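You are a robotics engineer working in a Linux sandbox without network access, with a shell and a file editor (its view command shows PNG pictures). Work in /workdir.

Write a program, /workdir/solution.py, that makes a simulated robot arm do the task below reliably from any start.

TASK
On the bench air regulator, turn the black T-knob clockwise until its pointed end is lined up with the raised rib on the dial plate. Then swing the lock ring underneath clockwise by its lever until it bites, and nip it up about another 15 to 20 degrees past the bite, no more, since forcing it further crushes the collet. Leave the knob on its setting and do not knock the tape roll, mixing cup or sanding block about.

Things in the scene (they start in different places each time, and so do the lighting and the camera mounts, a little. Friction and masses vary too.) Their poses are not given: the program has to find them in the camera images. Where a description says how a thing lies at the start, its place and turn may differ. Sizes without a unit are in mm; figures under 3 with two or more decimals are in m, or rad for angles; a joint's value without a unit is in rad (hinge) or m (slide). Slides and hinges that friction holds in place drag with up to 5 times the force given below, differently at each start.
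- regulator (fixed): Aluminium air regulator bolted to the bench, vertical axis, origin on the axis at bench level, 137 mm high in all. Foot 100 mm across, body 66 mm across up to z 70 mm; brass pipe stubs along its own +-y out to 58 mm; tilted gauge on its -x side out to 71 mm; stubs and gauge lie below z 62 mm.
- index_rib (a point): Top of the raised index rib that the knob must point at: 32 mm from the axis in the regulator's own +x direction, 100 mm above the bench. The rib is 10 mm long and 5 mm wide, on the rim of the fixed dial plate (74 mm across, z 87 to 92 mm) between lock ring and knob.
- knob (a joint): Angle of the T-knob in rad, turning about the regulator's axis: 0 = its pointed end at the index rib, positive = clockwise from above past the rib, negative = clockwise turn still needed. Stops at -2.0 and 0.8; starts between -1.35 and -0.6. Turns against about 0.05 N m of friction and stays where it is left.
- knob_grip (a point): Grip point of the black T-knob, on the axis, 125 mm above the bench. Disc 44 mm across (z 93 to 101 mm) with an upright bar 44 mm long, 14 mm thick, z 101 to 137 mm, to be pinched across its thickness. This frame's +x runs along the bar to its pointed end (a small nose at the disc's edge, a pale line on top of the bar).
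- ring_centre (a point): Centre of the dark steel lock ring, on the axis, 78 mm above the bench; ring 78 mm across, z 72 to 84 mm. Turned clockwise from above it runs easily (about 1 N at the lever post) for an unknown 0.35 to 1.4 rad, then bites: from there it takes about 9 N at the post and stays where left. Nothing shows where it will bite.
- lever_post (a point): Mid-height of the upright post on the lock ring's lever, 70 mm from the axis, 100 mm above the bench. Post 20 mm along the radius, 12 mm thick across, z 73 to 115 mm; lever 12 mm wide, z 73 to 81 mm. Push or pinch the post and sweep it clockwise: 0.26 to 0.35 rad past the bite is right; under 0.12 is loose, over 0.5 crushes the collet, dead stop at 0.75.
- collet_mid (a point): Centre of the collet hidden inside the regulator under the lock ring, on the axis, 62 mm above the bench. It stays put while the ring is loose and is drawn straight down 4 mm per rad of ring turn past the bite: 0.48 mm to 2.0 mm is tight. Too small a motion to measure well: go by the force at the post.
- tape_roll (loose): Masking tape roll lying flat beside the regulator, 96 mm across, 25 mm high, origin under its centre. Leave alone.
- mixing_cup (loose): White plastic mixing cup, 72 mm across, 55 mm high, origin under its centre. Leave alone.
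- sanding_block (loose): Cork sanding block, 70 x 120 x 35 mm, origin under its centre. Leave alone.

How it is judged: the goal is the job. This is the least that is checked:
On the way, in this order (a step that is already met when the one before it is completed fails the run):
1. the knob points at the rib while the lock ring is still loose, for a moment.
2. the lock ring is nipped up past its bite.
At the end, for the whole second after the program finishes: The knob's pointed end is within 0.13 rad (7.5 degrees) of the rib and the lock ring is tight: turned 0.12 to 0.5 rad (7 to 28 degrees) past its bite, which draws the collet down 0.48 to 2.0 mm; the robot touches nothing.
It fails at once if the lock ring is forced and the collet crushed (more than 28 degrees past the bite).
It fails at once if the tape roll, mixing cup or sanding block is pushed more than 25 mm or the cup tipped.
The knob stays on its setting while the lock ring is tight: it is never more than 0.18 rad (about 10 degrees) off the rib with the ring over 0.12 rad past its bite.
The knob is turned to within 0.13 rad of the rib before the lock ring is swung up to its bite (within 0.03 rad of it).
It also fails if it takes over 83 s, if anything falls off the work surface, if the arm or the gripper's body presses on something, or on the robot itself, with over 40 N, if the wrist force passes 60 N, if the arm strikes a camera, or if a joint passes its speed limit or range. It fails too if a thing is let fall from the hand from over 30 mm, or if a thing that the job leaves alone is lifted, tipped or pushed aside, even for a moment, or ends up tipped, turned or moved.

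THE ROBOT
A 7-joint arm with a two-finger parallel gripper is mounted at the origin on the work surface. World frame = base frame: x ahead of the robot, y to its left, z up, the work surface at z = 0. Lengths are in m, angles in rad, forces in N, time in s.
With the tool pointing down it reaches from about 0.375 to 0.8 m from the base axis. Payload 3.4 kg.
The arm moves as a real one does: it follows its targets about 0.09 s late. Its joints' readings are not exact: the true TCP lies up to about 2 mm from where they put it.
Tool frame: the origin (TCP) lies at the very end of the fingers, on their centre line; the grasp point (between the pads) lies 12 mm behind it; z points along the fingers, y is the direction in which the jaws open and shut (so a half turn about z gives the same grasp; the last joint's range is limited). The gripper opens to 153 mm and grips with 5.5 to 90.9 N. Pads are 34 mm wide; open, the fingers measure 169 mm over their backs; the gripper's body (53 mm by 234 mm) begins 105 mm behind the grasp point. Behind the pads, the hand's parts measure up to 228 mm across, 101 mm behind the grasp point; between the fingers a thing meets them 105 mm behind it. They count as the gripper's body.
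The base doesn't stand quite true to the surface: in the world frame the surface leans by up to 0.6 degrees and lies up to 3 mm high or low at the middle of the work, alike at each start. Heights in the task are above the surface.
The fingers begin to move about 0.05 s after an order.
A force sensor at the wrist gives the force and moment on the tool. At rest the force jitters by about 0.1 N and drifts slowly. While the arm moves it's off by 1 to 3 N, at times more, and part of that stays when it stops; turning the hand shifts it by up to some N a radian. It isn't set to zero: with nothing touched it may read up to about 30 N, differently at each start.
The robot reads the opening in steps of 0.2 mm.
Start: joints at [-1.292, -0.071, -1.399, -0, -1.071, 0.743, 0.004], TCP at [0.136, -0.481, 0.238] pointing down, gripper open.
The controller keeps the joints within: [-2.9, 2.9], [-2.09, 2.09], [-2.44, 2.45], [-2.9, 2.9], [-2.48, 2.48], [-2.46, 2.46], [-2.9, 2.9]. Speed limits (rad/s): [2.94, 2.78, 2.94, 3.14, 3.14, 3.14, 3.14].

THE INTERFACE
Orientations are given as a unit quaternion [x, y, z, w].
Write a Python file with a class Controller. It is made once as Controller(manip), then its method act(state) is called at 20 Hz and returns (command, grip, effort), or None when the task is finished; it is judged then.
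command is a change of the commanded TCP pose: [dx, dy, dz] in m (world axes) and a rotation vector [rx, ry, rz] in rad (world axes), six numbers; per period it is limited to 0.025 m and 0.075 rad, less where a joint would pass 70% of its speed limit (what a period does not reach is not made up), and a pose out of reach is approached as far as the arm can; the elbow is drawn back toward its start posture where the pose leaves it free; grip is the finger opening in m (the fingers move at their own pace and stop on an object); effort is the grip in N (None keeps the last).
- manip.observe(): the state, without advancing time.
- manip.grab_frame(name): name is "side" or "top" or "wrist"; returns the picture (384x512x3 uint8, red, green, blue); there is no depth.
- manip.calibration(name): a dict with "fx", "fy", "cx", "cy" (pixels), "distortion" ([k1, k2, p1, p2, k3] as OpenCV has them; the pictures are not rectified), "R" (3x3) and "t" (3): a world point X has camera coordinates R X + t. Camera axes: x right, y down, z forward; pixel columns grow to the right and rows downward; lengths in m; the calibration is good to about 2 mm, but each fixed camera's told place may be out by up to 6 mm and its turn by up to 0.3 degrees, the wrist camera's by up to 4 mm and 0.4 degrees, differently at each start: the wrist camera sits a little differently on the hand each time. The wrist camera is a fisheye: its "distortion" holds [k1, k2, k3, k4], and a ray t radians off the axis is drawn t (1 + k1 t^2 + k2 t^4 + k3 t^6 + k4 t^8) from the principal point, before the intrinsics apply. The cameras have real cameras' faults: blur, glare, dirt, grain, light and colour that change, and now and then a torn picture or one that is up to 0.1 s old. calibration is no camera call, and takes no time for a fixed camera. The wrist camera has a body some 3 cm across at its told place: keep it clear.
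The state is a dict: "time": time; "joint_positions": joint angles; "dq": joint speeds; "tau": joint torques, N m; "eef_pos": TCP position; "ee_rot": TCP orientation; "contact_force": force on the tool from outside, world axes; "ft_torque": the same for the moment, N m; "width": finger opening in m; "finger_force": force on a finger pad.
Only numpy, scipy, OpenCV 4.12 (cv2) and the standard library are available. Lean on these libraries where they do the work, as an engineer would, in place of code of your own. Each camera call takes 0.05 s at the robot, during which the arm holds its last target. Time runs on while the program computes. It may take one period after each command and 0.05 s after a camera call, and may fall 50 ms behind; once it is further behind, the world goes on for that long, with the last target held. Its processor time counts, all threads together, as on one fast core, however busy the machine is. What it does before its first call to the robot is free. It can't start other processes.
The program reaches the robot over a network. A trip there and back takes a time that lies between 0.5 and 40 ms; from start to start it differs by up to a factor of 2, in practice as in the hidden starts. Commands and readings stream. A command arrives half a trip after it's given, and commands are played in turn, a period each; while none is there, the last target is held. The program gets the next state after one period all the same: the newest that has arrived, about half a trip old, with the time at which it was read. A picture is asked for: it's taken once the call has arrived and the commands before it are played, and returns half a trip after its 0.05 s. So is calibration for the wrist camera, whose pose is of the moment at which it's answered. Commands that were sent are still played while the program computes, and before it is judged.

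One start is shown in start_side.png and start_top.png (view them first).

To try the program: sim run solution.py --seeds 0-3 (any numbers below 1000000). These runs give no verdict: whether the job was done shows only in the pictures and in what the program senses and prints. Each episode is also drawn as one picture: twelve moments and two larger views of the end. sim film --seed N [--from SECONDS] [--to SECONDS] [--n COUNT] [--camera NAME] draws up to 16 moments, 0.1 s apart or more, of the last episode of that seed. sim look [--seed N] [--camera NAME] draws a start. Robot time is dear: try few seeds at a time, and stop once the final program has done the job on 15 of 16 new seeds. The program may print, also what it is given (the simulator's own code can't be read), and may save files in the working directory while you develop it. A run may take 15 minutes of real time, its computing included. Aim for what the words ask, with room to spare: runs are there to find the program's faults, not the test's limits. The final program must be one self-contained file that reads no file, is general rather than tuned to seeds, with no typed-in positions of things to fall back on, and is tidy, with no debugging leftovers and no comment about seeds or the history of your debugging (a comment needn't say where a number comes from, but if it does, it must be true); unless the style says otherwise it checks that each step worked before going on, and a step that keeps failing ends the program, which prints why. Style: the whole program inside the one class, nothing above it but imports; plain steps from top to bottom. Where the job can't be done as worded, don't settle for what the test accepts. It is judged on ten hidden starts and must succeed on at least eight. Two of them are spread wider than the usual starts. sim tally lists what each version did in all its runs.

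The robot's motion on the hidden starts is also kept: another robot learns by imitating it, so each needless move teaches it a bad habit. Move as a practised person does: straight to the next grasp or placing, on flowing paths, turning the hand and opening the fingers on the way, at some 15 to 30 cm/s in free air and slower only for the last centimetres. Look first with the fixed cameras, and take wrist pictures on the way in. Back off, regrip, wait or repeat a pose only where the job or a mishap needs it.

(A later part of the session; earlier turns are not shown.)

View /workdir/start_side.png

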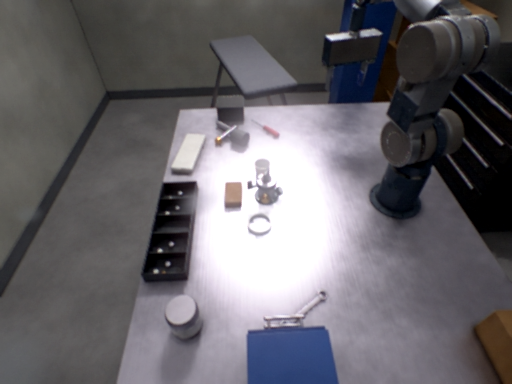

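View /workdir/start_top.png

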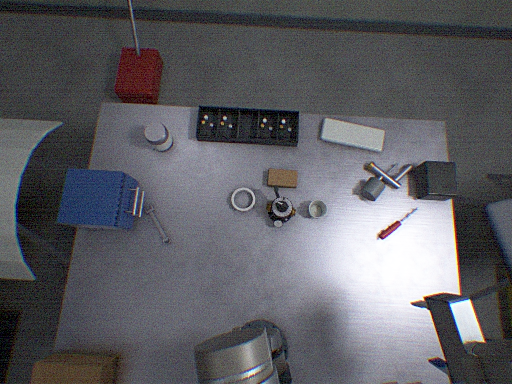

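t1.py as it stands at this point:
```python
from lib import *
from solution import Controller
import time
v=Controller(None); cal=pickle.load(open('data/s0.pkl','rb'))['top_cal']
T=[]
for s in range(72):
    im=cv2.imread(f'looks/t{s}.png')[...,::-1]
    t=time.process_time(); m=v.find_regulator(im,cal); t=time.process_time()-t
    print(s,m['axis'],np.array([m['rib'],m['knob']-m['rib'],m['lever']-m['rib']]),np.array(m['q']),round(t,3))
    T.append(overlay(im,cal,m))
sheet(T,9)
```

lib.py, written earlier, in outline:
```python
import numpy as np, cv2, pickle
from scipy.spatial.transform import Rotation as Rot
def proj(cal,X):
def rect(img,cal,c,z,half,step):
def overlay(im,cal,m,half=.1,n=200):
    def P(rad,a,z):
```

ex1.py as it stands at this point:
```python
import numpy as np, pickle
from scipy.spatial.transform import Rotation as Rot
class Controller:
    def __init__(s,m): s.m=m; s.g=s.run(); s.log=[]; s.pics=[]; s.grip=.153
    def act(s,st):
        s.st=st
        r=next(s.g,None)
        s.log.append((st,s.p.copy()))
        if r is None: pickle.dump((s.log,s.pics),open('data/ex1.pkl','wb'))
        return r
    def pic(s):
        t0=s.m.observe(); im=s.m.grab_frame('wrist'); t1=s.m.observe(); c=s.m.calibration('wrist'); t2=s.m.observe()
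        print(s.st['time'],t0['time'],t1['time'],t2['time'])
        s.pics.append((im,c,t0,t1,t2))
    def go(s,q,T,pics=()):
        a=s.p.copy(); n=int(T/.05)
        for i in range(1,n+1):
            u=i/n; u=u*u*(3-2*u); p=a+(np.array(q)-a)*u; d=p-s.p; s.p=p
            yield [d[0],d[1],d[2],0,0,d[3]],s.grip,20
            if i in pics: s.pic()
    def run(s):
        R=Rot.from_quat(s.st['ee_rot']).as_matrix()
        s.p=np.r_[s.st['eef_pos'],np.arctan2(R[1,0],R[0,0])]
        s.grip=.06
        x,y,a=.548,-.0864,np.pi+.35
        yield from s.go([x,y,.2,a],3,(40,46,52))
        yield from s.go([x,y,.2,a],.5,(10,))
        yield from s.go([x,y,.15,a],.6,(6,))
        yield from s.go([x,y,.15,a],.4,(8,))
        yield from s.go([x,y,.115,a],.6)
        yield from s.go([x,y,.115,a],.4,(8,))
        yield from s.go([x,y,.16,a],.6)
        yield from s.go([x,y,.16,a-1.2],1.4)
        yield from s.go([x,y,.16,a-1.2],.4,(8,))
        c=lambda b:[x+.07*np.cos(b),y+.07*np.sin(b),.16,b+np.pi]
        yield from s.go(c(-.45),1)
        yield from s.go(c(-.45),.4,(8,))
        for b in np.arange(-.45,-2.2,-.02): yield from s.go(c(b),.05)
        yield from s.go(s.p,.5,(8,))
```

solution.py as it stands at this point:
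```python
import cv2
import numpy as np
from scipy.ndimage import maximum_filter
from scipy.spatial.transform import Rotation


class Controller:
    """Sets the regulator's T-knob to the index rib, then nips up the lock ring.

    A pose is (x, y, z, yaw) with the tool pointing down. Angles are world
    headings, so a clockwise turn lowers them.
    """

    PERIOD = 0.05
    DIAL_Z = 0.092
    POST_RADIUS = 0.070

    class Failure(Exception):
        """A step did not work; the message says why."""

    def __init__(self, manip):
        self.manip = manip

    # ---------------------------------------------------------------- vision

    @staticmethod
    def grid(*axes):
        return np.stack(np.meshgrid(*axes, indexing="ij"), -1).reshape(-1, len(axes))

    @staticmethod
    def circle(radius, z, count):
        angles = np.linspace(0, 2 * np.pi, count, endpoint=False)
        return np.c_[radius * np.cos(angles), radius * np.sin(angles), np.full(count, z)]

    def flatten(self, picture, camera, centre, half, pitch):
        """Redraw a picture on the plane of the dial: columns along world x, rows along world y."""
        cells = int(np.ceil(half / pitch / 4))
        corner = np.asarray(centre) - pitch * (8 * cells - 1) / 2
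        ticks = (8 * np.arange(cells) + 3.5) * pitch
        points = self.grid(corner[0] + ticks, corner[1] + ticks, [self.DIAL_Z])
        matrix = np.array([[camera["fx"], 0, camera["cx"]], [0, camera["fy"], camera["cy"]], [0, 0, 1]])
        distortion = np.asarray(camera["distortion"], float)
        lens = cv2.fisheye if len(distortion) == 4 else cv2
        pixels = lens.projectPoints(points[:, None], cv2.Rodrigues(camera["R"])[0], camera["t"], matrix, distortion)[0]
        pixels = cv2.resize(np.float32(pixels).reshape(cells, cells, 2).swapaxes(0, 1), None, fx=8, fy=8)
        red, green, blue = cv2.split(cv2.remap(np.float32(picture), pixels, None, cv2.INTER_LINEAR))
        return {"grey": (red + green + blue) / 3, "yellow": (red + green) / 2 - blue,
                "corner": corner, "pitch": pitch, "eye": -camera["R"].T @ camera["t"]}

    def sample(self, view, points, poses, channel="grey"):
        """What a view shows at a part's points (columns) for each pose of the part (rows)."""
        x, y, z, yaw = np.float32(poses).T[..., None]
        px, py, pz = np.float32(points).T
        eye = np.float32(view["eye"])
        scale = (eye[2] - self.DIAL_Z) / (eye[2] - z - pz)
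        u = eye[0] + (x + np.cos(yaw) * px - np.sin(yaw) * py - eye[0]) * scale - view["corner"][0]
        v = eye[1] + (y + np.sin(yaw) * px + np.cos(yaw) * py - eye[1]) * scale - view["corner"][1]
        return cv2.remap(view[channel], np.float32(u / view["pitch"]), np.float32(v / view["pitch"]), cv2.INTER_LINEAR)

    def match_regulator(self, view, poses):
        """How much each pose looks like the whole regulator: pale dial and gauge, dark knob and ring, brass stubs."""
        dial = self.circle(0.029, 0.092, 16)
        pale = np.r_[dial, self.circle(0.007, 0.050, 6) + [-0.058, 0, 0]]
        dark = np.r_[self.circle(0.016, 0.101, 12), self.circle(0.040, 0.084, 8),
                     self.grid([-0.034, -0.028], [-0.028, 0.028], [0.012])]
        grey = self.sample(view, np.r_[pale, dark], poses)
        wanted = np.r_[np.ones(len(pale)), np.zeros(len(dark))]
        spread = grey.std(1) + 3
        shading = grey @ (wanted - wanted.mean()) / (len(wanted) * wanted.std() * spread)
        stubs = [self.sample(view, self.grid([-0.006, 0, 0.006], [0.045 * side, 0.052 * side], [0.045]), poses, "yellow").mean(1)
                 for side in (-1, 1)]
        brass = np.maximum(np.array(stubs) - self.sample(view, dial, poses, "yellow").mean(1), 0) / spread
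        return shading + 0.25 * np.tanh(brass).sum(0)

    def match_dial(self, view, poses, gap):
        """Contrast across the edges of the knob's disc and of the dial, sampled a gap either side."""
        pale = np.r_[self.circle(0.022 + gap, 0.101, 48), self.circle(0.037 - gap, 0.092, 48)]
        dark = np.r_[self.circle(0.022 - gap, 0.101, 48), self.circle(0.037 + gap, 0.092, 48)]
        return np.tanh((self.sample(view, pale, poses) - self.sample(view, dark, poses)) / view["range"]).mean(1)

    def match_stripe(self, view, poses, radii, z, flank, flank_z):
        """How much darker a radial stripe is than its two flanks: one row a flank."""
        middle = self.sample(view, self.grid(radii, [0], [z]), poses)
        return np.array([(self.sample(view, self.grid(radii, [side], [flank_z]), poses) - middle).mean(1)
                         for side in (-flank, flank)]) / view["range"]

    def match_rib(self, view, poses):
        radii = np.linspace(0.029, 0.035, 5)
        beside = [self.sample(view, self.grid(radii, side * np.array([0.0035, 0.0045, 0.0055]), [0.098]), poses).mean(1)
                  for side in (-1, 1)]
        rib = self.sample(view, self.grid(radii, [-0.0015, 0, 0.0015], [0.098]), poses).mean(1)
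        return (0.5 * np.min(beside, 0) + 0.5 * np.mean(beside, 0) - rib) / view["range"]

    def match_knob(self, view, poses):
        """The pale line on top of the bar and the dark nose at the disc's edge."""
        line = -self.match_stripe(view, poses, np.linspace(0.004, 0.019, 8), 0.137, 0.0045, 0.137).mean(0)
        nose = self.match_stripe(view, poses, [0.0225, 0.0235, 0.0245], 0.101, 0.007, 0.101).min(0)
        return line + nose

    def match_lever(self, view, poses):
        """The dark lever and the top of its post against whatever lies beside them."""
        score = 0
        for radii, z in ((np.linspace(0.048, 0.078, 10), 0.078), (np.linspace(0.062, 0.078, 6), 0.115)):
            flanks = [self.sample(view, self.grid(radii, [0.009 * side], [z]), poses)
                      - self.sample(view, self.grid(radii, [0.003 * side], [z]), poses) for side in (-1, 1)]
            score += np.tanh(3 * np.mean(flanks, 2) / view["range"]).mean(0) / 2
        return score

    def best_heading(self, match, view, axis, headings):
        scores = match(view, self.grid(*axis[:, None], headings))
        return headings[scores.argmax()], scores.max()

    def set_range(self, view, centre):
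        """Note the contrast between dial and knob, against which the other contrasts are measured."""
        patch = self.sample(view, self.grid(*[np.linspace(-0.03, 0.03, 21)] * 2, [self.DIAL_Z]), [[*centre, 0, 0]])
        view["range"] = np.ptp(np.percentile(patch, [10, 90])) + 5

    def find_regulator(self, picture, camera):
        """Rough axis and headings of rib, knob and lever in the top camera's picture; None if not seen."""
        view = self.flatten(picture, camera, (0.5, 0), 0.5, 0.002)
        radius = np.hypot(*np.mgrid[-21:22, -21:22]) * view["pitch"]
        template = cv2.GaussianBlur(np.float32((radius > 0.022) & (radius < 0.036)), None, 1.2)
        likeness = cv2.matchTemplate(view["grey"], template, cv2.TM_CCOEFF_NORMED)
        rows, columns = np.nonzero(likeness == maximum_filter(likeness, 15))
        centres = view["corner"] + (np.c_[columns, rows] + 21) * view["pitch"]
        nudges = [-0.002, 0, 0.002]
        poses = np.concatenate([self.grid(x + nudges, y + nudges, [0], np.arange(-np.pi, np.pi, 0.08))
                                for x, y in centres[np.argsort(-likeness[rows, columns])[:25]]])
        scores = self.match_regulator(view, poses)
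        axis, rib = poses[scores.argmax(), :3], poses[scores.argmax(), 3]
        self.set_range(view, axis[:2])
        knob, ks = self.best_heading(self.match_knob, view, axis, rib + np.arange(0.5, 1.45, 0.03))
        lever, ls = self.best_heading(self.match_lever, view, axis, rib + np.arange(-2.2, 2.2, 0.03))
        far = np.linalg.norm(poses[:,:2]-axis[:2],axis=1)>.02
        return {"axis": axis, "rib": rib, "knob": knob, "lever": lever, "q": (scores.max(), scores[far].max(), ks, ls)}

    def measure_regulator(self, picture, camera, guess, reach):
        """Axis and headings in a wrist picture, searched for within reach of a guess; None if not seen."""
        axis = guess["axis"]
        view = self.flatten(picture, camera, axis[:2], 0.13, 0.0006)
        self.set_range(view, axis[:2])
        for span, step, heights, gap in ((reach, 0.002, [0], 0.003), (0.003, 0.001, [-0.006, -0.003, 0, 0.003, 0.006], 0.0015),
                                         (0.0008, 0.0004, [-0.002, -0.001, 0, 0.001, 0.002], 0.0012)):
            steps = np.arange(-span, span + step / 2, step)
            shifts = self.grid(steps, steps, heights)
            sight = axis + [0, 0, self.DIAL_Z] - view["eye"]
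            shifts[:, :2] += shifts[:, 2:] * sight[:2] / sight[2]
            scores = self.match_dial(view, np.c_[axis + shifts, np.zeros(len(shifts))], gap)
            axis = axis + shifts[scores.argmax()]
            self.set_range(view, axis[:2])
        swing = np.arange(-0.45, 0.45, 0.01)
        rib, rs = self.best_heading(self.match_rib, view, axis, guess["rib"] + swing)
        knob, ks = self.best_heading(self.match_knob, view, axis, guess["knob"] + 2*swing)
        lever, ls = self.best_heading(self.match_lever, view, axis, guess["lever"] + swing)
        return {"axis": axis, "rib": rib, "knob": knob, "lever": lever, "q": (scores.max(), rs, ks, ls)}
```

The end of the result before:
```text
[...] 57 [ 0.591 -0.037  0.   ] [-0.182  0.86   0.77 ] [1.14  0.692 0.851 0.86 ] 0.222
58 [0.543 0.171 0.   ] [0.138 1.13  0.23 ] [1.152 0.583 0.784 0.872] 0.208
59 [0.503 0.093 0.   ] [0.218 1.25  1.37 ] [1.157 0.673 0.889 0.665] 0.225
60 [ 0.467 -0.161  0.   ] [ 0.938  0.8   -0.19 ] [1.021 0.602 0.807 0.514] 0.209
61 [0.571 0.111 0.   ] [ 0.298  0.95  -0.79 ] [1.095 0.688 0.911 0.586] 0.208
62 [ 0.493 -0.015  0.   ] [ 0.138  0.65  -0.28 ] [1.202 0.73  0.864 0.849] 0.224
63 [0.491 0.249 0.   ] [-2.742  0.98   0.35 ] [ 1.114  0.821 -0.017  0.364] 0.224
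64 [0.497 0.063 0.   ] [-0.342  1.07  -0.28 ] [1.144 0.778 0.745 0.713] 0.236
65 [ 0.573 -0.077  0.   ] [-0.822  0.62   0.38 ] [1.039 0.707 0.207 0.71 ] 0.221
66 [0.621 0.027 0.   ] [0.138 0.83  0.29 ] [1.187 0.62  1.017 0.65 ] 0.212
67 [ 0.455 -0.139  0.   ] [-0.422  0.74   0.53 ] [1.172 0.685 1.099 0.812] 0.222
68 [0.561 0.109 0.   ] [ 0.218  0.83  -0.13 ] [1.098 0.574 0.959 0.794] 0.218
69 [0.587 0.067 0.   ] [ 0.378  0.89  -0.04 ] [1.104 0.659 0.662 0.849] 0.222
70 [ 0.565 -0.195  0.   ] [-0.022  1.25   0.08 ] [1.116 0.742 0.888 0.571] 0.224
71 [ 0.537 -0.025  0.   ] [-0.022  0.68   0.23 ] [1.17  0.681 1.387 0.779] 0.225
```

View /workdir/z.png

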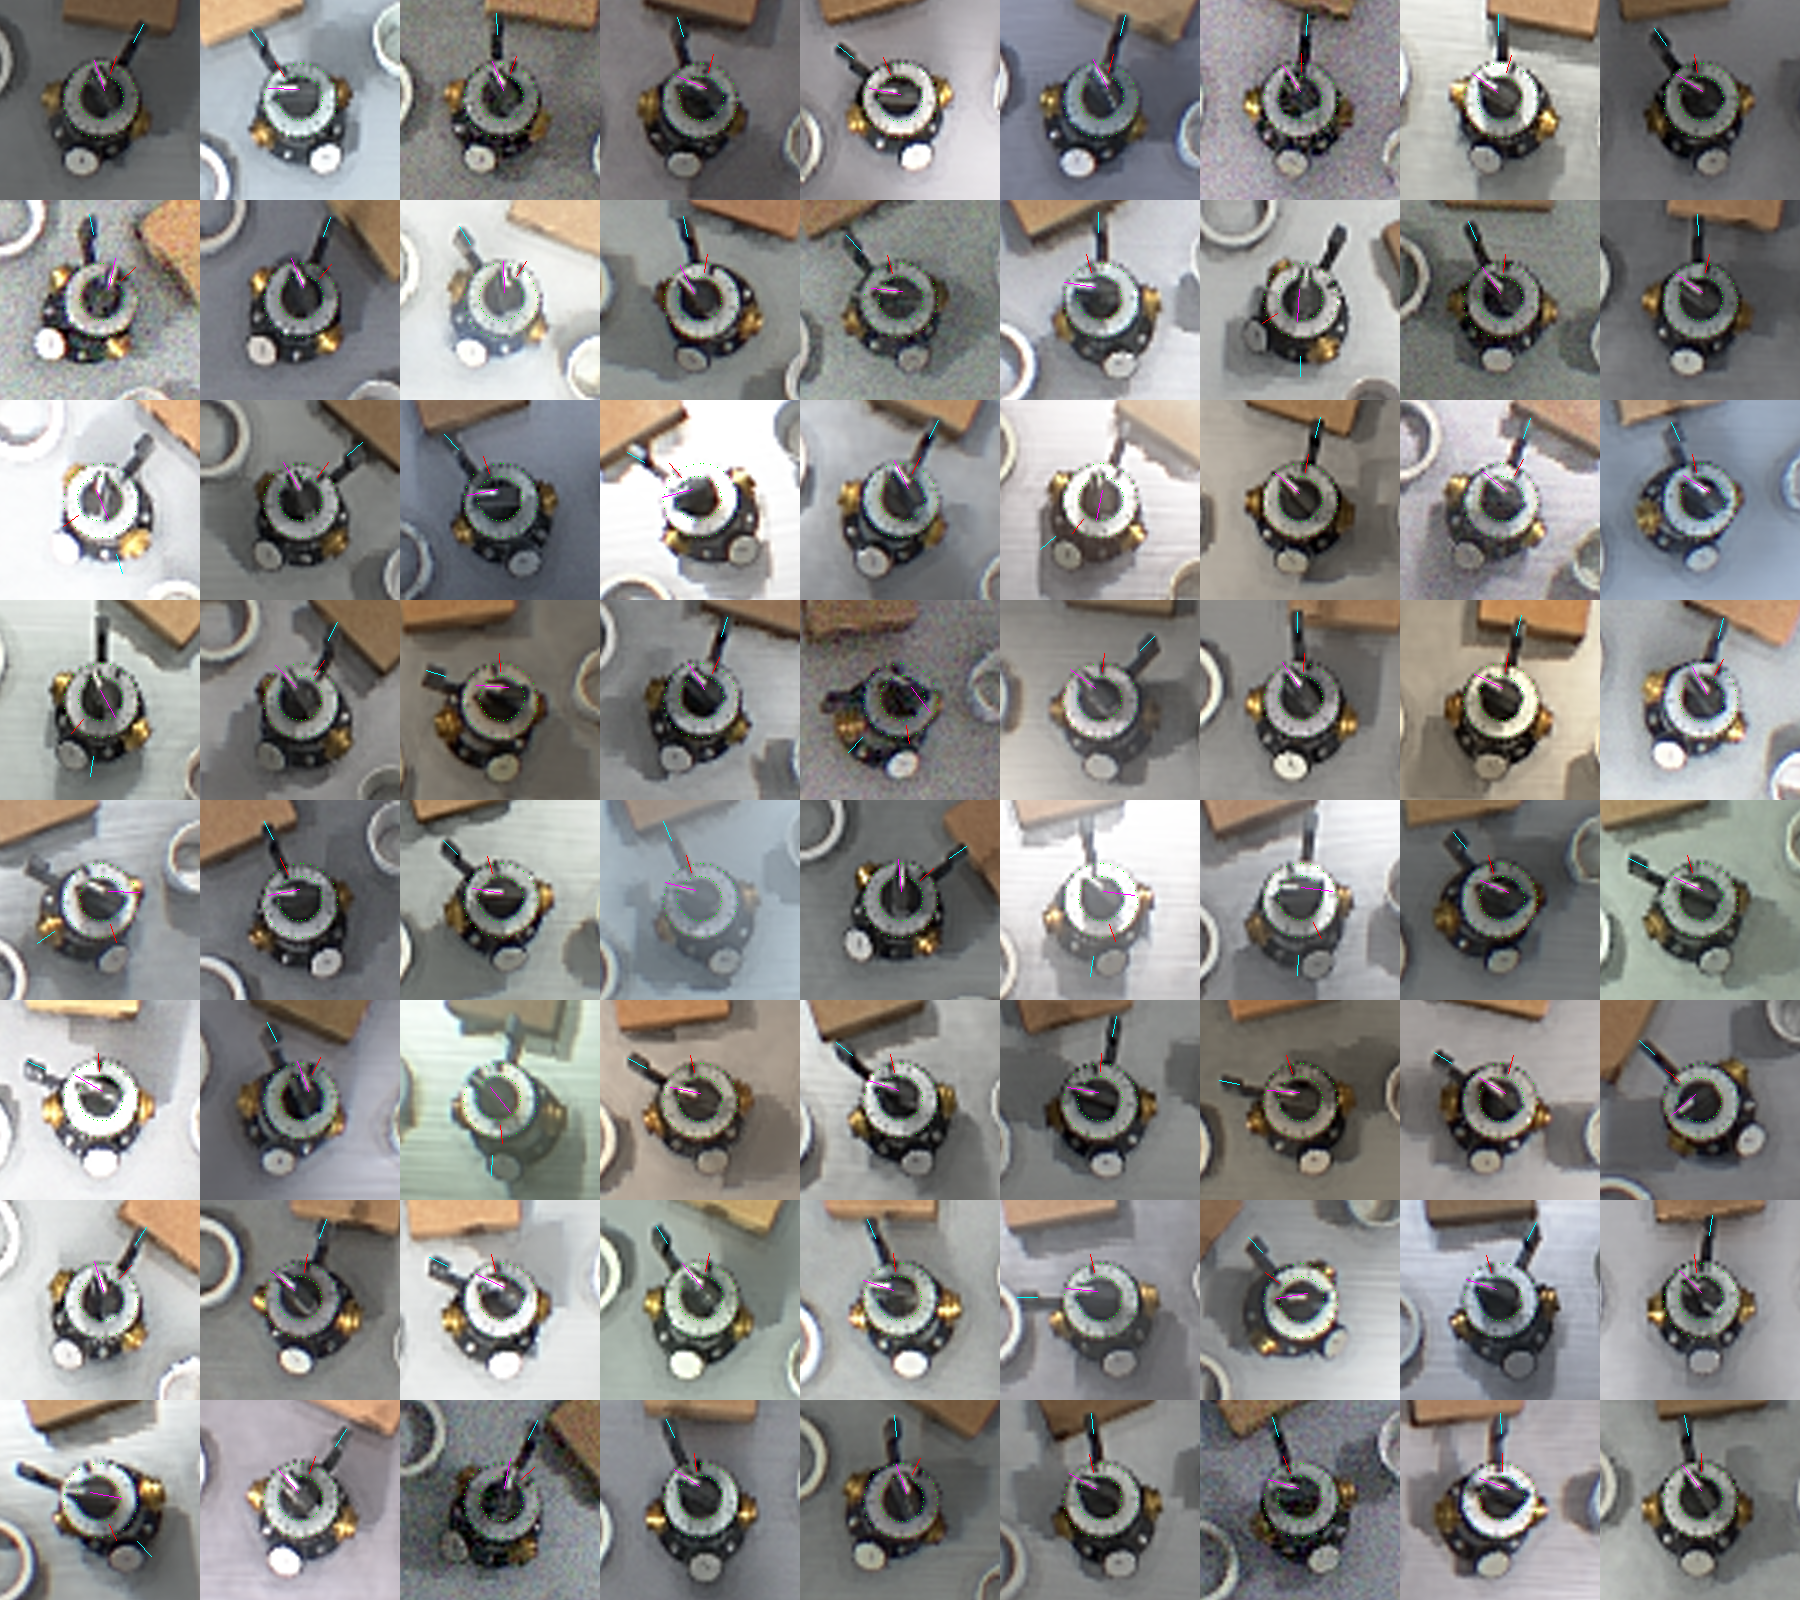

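```bash
cd /workdir; python3 - <<'E'
s=open('solution.py').read()
a=s.index('        nudges = [-0.002'); b=s.index('    def measure_regulator')
s=s[:a]+'''        headings = np.linspace(-np.pi, np.pi, 120, endpoint=False)
        poses = np.concatenate([self.grid([x], [y], [0], headings[::2])
                                for x, y in centres[np.argsort(-likeness[rows, columns])[:40]]])
        scores = self.match_regulator(view, poses)
        axis = poses[scores.argmax(), :3]
        far = np.linalg.norm(poses[:,:2]-axis[:2],axis=1)>.02
        self.set_range(view, axis[:2])
        nudges = np.arange(-0.004, 0.0045, 0.001)
        poses = self.grid(axis[0] + nudges, axis[1] + nudges, [0], [0])
        axis = poses[self.match_dial(view, poses, 0.003).argmax(), :3]
        poses = self.grid(*axis[:, None], headings)
        knob_scores = self.match_knob(view, poses)
        knob_ahead = np.max([np.roll(knob_scores, -i) for i in np.flatnonzero(abs(headings + np.pi - 0.975) < 0.5)], 0)
        tot = self.match_regulator(view, poses) + 0.3 * (self.match_gauge(view, poses) + knob_ahead + self.match_rib(view, poses))
        rib = headings[tot.argmax()]
        knob, ks = self.best_heading(self.match_knob, view, axis, rib + np.arange(0.5, 1.45, 0.03))
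        lever, ls = self.best_heading(self.match_lever, view, axis, rib + np.arange(-2.2, 2.2, 0.03))
        lv=self.match_lever(view,poses)
        return {"axis": axis, "rib": rib, "knob": knob, "lever": lever, "q": (scores.max(), scores[far].max(), tot.max()-tot[np.cos(headings-rib)<.8].max(), ks, ls, lv[np.cos(headings-lever)<.97].max())}

'''+s[b:]
s=s.replace('''    def match_rib(''','''    def match_gauge(self, view, poses):
        """The white gauge face against the dark foot either side of it."""
        face = self.sample(view, self.circle(0.007, 0.050, 8) + [-0.058, 0, 0], poses).mean(1)
        foot = self.sample(view, self.grid([-0.046, -0.042], [-0.019, 0.019], [0.045]), poses).mean(1)
        return (face - foot) / view["range"]

    def match_rib(''')
s=s.replace('[0.045 * side, 0.052 * side], [0.045])','[0.045 * side, 0.052 * side], [0.038])')
open('solution.py','w').write(s)
E
python3 t1.py
cat > t2.py <<'E'
from lib import *
from solution import Controller
import time
v=Controller(None)
log,pics=pickle.load(open('data/ex1.pkl','rb'))
g=dict(axis=np.array([.548,-.0864,0]),rib=-.34,knob=.34,lever=-.5);T=[]
for im,c,t0,t1,t2 in pics:
    t=time.process_time(); m=v.measure_regulator(im,c,g,.024); t=time.process_time()-t
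    print(m['axis']*1e3,np.array([m['rib'],m['knob'],m['lever']]),np.array(m['q']),round(t,3))
    T.append(overlay(im,c,m,.09,380))
sheet(T,5,'z2.png')
E
python3 t2.py
```

View /workdir/z.png

View /workdir/z2.png

```text
0 [ 0.543 -0.086  0.   ] [-0.314  0.74  -0.22 ] [1.133 0.628 0.887 1.183 0.745 0.588] 0.054
1 [0.561 0.034 0.   ] [0.471 1.07  0.14 ] [1.18  0.729 0.811 1.21  0.841 0.526] 0.05
2 [ 0.539 -0.064  0.   ] [-0.367  0.83   0.44 ] [1.14  0.769 0.935 1.525 0.879 0.602] 0.052
3 [ 0.574 -0.134  0.   ] [-0.209  1.34   0.5  ] [1.137 0.658 0.628 1.086 0.632 0.482] 0.048
4 [0.453 0.006 0.   ] [0.314 1.16  0.59 ] [1.215 0.672 0.534 0.911 0.803 0.432] 0.046
5 [ 0.594 -0.152  0.   ] [-0.314  0.86   0.08 ] [1.11  0.671 0.878 1.112 0.906 0.684] 0.045
6 [0.51  0.014 0.   ] [-0.105  0.68  -0.01 ] [1.183 0.67  0.63  1.124 0.89  0.398] 0.047
7 [0.49  0.088 0.   ] [-0.367  1.37   0.38 ] [1.11  0.613 0.526 0.943 0.511 0.273] 0.048
8 [ 0.515 -0.046  0.   ] [0.209 0.83  0.41 ] [1.138 0.703 0.525 1.009 0.816 0.422] 0.047
9 [ 0.562 -0.191  0.   ] [-0.89  0.68  1.1 ] [1.089 0.711 0.839 1.129 0.825 0.756] 0.05
10 [ 0.6   -0.056  0.   ] [-0.681  1.16   0.32 ] [1.19  0.745 0.91  1.452 0.724 0.597] 0.047
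11 [ 0.496 -0.091  0.   ] [-0.576  0.74   1.19 ] [1.125 0.63  0.774 1.134 0.885 0.608] 0.048
12 [0.462 0.159 0.   ] [-0.314  1.25   0.53 ] [1.064 0.667 0.244 0.469 0.884 0.269] 0.048
13 [ 0.506 -0.04   0.   ] [0.314 1.13  0.41 ] [1.133 0.683 0.511 1.378 0.878 0.337] 0.049
14 [0.619 0.132 0.   ] [ 0.262  1.16  -0.28 ] [1.128 0.682 0.634 0.842 0.681 0.47 ] 0.049
15 [0.55  0.026 0.   ] [-1.047  0.74   0.53 ] [1.093 0.543 0.245 0.674 0.973 0.325] 0.049
16 [0.464 0.004 0.   ] [-0.105  0.86   0.56 ] [1.122 0.556 0.603 0.978 0.968 0.501] 0.046
17 [ 0.49  -0.035  0.   ] [-0.209  1.16   0.23 ] [1.19  0.682 0.869 1.227 0.823 0.518] 0.048
18 [0.523 0.113 0.   ] [-0.785  0.56   0.11 ] [1.126 0.697 0.466 1.294 0.817 0.414] 0.051
19 [0.562 0.036 0.   ] [-0.681  1.16  -0.16 ] [1.046 0.615 0.509 0.899 0.581 0.341] 0.051
20 [0.556 0.078 0.   ] [0.419 1.13  0.29 ] [1.149 0.579 0.623 1.453 0.753 0.413] 0.05
21 [0.562 0.2   0.   ] [0.733 1.16  0.29 ] [0.93  0.691 0.328 0.675 0.386 0.384] 0.049
22 [ 0.592 -0.174  0.   ] [-0.419  0.98  -0.01 ] [1.171 0.734 0.659 1.004 0.596 0.526] 0.045
23 [ 0.544 -0.04   0.   ] [-0.628  0.89   0.32 ] [1.072 0.574 0.208 0.623 0.498 0.329] 0.048
24 [0.474 0.028 0.   ] [-0.157  0.98  -0.1  ] [1.096 0.622 0.626 1.115 0.902 0.43 ] 0.033
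25 [ 0.503 -0.132  0.   ] [-0.524  1.34   0.23 ] [0.978 0.583 0.467 0.77  0.565 0.248] 0.036
26 [ 0.477 -0.198  0.   ] [0.157 0.77  0.23 ] [1.176 0.613 0.564 1.3   0.56  0.342] 0.035
27 [0.536 0.006 0.   ] [-0.524  1.01   0.53 ] [1.093 0.537 0.481 1.168 0.951 0.349] 0.034
28 [0.598 0.094 0.   ] [-0.628  1.31   0.17 ] [1.014 0.594 0.466 0.838 0.48  0.429] 0.036
29 [ 0.595 -0.17   0.   ] [0.157 1.25  1.07 ] [0.989 0.651 0.433 0.753 0.558 0.348] 0.033
30 [ 0.561 -0.095  0.   ] [-0.419  1.16   0.14 ] [1.064 0.606 0.513 0.835 0.763 0.437] 0.033
31 [ 0.6   -0.243  0.   ] [0.209 0.86  2.15 ] [0.98  0.79  0.513 0.884 0.614 0.518] 0.034
32 [0.578 0.129 0.   ] [-0.105  0.98  -0.67 ] [1.023 0.563 0.422 0.536 0.609 0.425] 0.033
33 [0.603 0.023 0.   ] [-0.209  0.89   0.29 ] [1.15  0.624 0.889 1.333 0.847 0.674] 0.036
34 [ 0.585 -0.031  0.   ] [-0.157  1.16  -0.07 ] [0.993 0.7   0.467 0.857 0.431 0.289] 0.035
35 [ 0.439 -0.159  0.   ] [-0.471  1.07   0.26 ] [1.238 0.622 0.615 0.787 0.665 0.467] 0.035
36 [ 0.502 -0.171  0.   ] [0.419 0.68  0.68 ] [1.051 0.725 0.242 0.971 0.434 0.295] 0.033
37 [0.548 0.032 0.   ] [ 0.471  1.07  -0.07 ] [1.126 0.579 0.734 1.326 0.657 0.535] 0.033
38 [ 0.462 -0.048  0.   ] [0.209 1.28  0.62 ] [1.109 0.561 0.281 0.872 0.903 0.251] 0.033
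39 [0.527 0.13  0.   ] [0.367 0.83  0.08 ] [0.995 0.692 0.442 0.579 0.623 0.496] 0.034
40 [ 0.524 -0.023  0.   ] [-0.838  0.95  -0.1  ] [1.164 0.603 0.897 0.8   0.667 0.508] 0.033
41 [ 0.517 -0.054  0.   ] [0.209 0.62  0.02 ] [0.946 0.666 0.305 1.066 0.783 0.237] 0.035
42 [ 0.614 -0.009  0.   ] [ 0.314  1.31  -0.46 ] [0.964 0.648 0.162 0.844 0.75  0.269] 0.033
43 [ 0.486 -0.185  0.   ] [0.209 0.95  0.44 ] [1.079 0.649 0.519 1.169 0.569 0.388] 0.04
44 [ 0.545 -0.042  0.   ] [0.314 0.83  0.77 ] [1.097 0.656 0.466 1.096 0.883 0.349] 0.035
45 [ 0.513 -0.029  0.   ] [0.052 1.07  1.1  ] [1.239 0.63  0.69  0.942 0.737 0.405] 0.034
46 [ 0.521 -0.182  0.   ] [-0.262  0.65   0.74 ] [1.165 0.578 0.478 0.977 0.526 0.445] 0.032
47 [0.606 0.247 0.   ] [-0.052  1.07  -0.22 ] [0.999 0.608 0.185 0.485 0.318 0.199] 0.041
48 [0.463 0.007 0.   ] [0.157 1.07  0.86 ] [1.145 0.717 0.584 1.397 0.934 0.315] 0.034
49 [0.548 0.07  0.   ] [0.262 1.01  0.62 ] [1.098 0.675 0.672 1.191 0.65  0.409] 0.033
50 [0.481 0.055 0.   ] [ 0.105  1.16  -0.34 ] [1.101 0.555 0.648 1.114 0.956 0.462] 0.034
51 [0.481 0.044 0.   ] [0.209 1.1   1.13 ] [1.083 0.676 0.766 1.247 0.77  0.482] 0.032
52 [ 0.453 -0.104  0.   ] [-0.157  1.04   1.13 ] [1.022 0.583 0.439 0.932 0.712 0.304] 0.031
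53 [0.43  0.132 0.   ] [ 0.942  1.28  -0.19 ] [1.174 0.645 0.619 0.898 0.897 0.53 ] 0.032
54 [ 0.51  -0.059  0.   ] [-0.576  0.98   0.05 ] [1.245 0.629 0.676 1.161 0.717 0.43 ] 0.033
55 [0.528 0.159 0.   ] [-0.157  1.1   -0.19 ] [1.112 0.646 0.95  1.181 0.597 0.467] 0.033
56 [ 0.597 -0.09   0.   ] [0.157 0.98  0.95 ] [1.188 0.634 0.555 0.965 0.709 0.436] 0.036
57 [ 0.592 -0.038  0.   ] [-0.262  1.01   0.86 ] [1.139 0.586 0.719 0.87  0.847 0.623] 0.035
58 [0.545 0.172 0.   ] [0.105 1.28  0.26 ] [1.137 0.56  0.685 1.085 0.864 0.644] 0.037
59 [0.502 0.093 0.   ] [0.262 1.16  1.34 ] [1.149 0.651 0.601 0.809 0.667 0.372] 0.033
60 [ 0.464 -0.161  0.   ] [ 0.942  0.62  -0.22 ] [0.98  0.554 0.169 1.125 0.536 0.263] 0.034
61 [0.571 0.111 0.   ] [ 0.262  0.98  -0.76 ] [1.087 0.639 0.484 0.907 0.59  0.294] 0.036
62 [ 0.494 -0.017  0.   ] [ 0.052  0.83  -0.16 ] [1.172 0.647 0.549 0.871 0.84  0.329] 0.03
63 [0.492 0.251 0.   ] [0.314 1.22  0.92 ] [1.089 0.751 0.442 0.93  0.957 0.36 ] 0.032
64 [0.497 0.062 0.   ] [-0.314  1.07  -0.28 ] [1.15  0.66  0.631 0.804 0.699 0.463] 0.031
65 [ 0.57  -0.079  0.   ] [-0.89  0.77  0.5 ] [0.955 0.654 0.294 0.697 0.773 0.345] 0.033
66 [0.622 0.027 0.   ] [0.052 0.95  0.38 ] [1.189 0.563 0.855 1.1   0.643 0.609] 0.035
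67 [ 0.454 -0.141  0.   ] [-0.524  0.92   0.68 ] [1.157 0.647 0.633 1.167 0.834 0.524] 0.033
68 [0.562 0.107 0.   ] [ 0.209  0.95  -0.07 ] [1.089 0.527 0.708 1.045 0.787 0.59 ] 0.034
69 [0.589 0.067 0.   ] [ 0.419  1.13  -0.07 ] [1.099 0.618 0.478 0.624 0.805 0.556] 0.033
70 [ 0.565 -0.194  0.   ] [ 0.052  1.16  -0.01 ] [1.116 0.665 0.39  0.954 0.57  0.41 ] 0.033
71 [ 0.538 -0.024  0.   ] [0.   0.65 0.2 ] [1.168 0.665 0.636 1.312 0.749 0.472] 0.035
[540.144 -70.323  -2.   ] [-0.23  0.66 -0.45] [0.242 0.279 0.78  0.572] 0.042
[546.  -67.4   0. ] [-0.22  0.54 -0.56] [0.313 0.386 1.141 0.658] 0.016
[542.576 -79.367   1.   ] [-0.28  0.44 -0.49] [0.323 0.336 0.87  0.744] 0.015
[535.348 -87.945  -1.   ] [-0.29  0.38 -0.49] [0.4   0.405 1.146 0.683] 0.014
[533.821 -87.228  -8.   ] [-0.29  0.38 -0.49] [0.363 0.43  1.163 0.71 ] 0.014
[535.299 -87.971  -1.   ] [-0.29  0.4  -0.49] [0.351 0.384 0.92  0.728] 0.013
[535.654 -88.176  -1.   ] [-0.29  0.44 -0.49] [0.307 0.33  1.169 0.722] 0.016
[536.33  -84.222  -1.   ] [-0.28  0.46 -0.49] [0.288 0.409 0.869 0.848] 0.014
[533.692 -85.355  -6.   ] [-0.28  0.56 -0.3 ] [0.23  0.472 0.724 0.463] 0.014
[538.952 -83.984   2.   ] [-0.27  0.72 -0.39] [0.258 0.153 0.407 0.4  ] 0.013
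```

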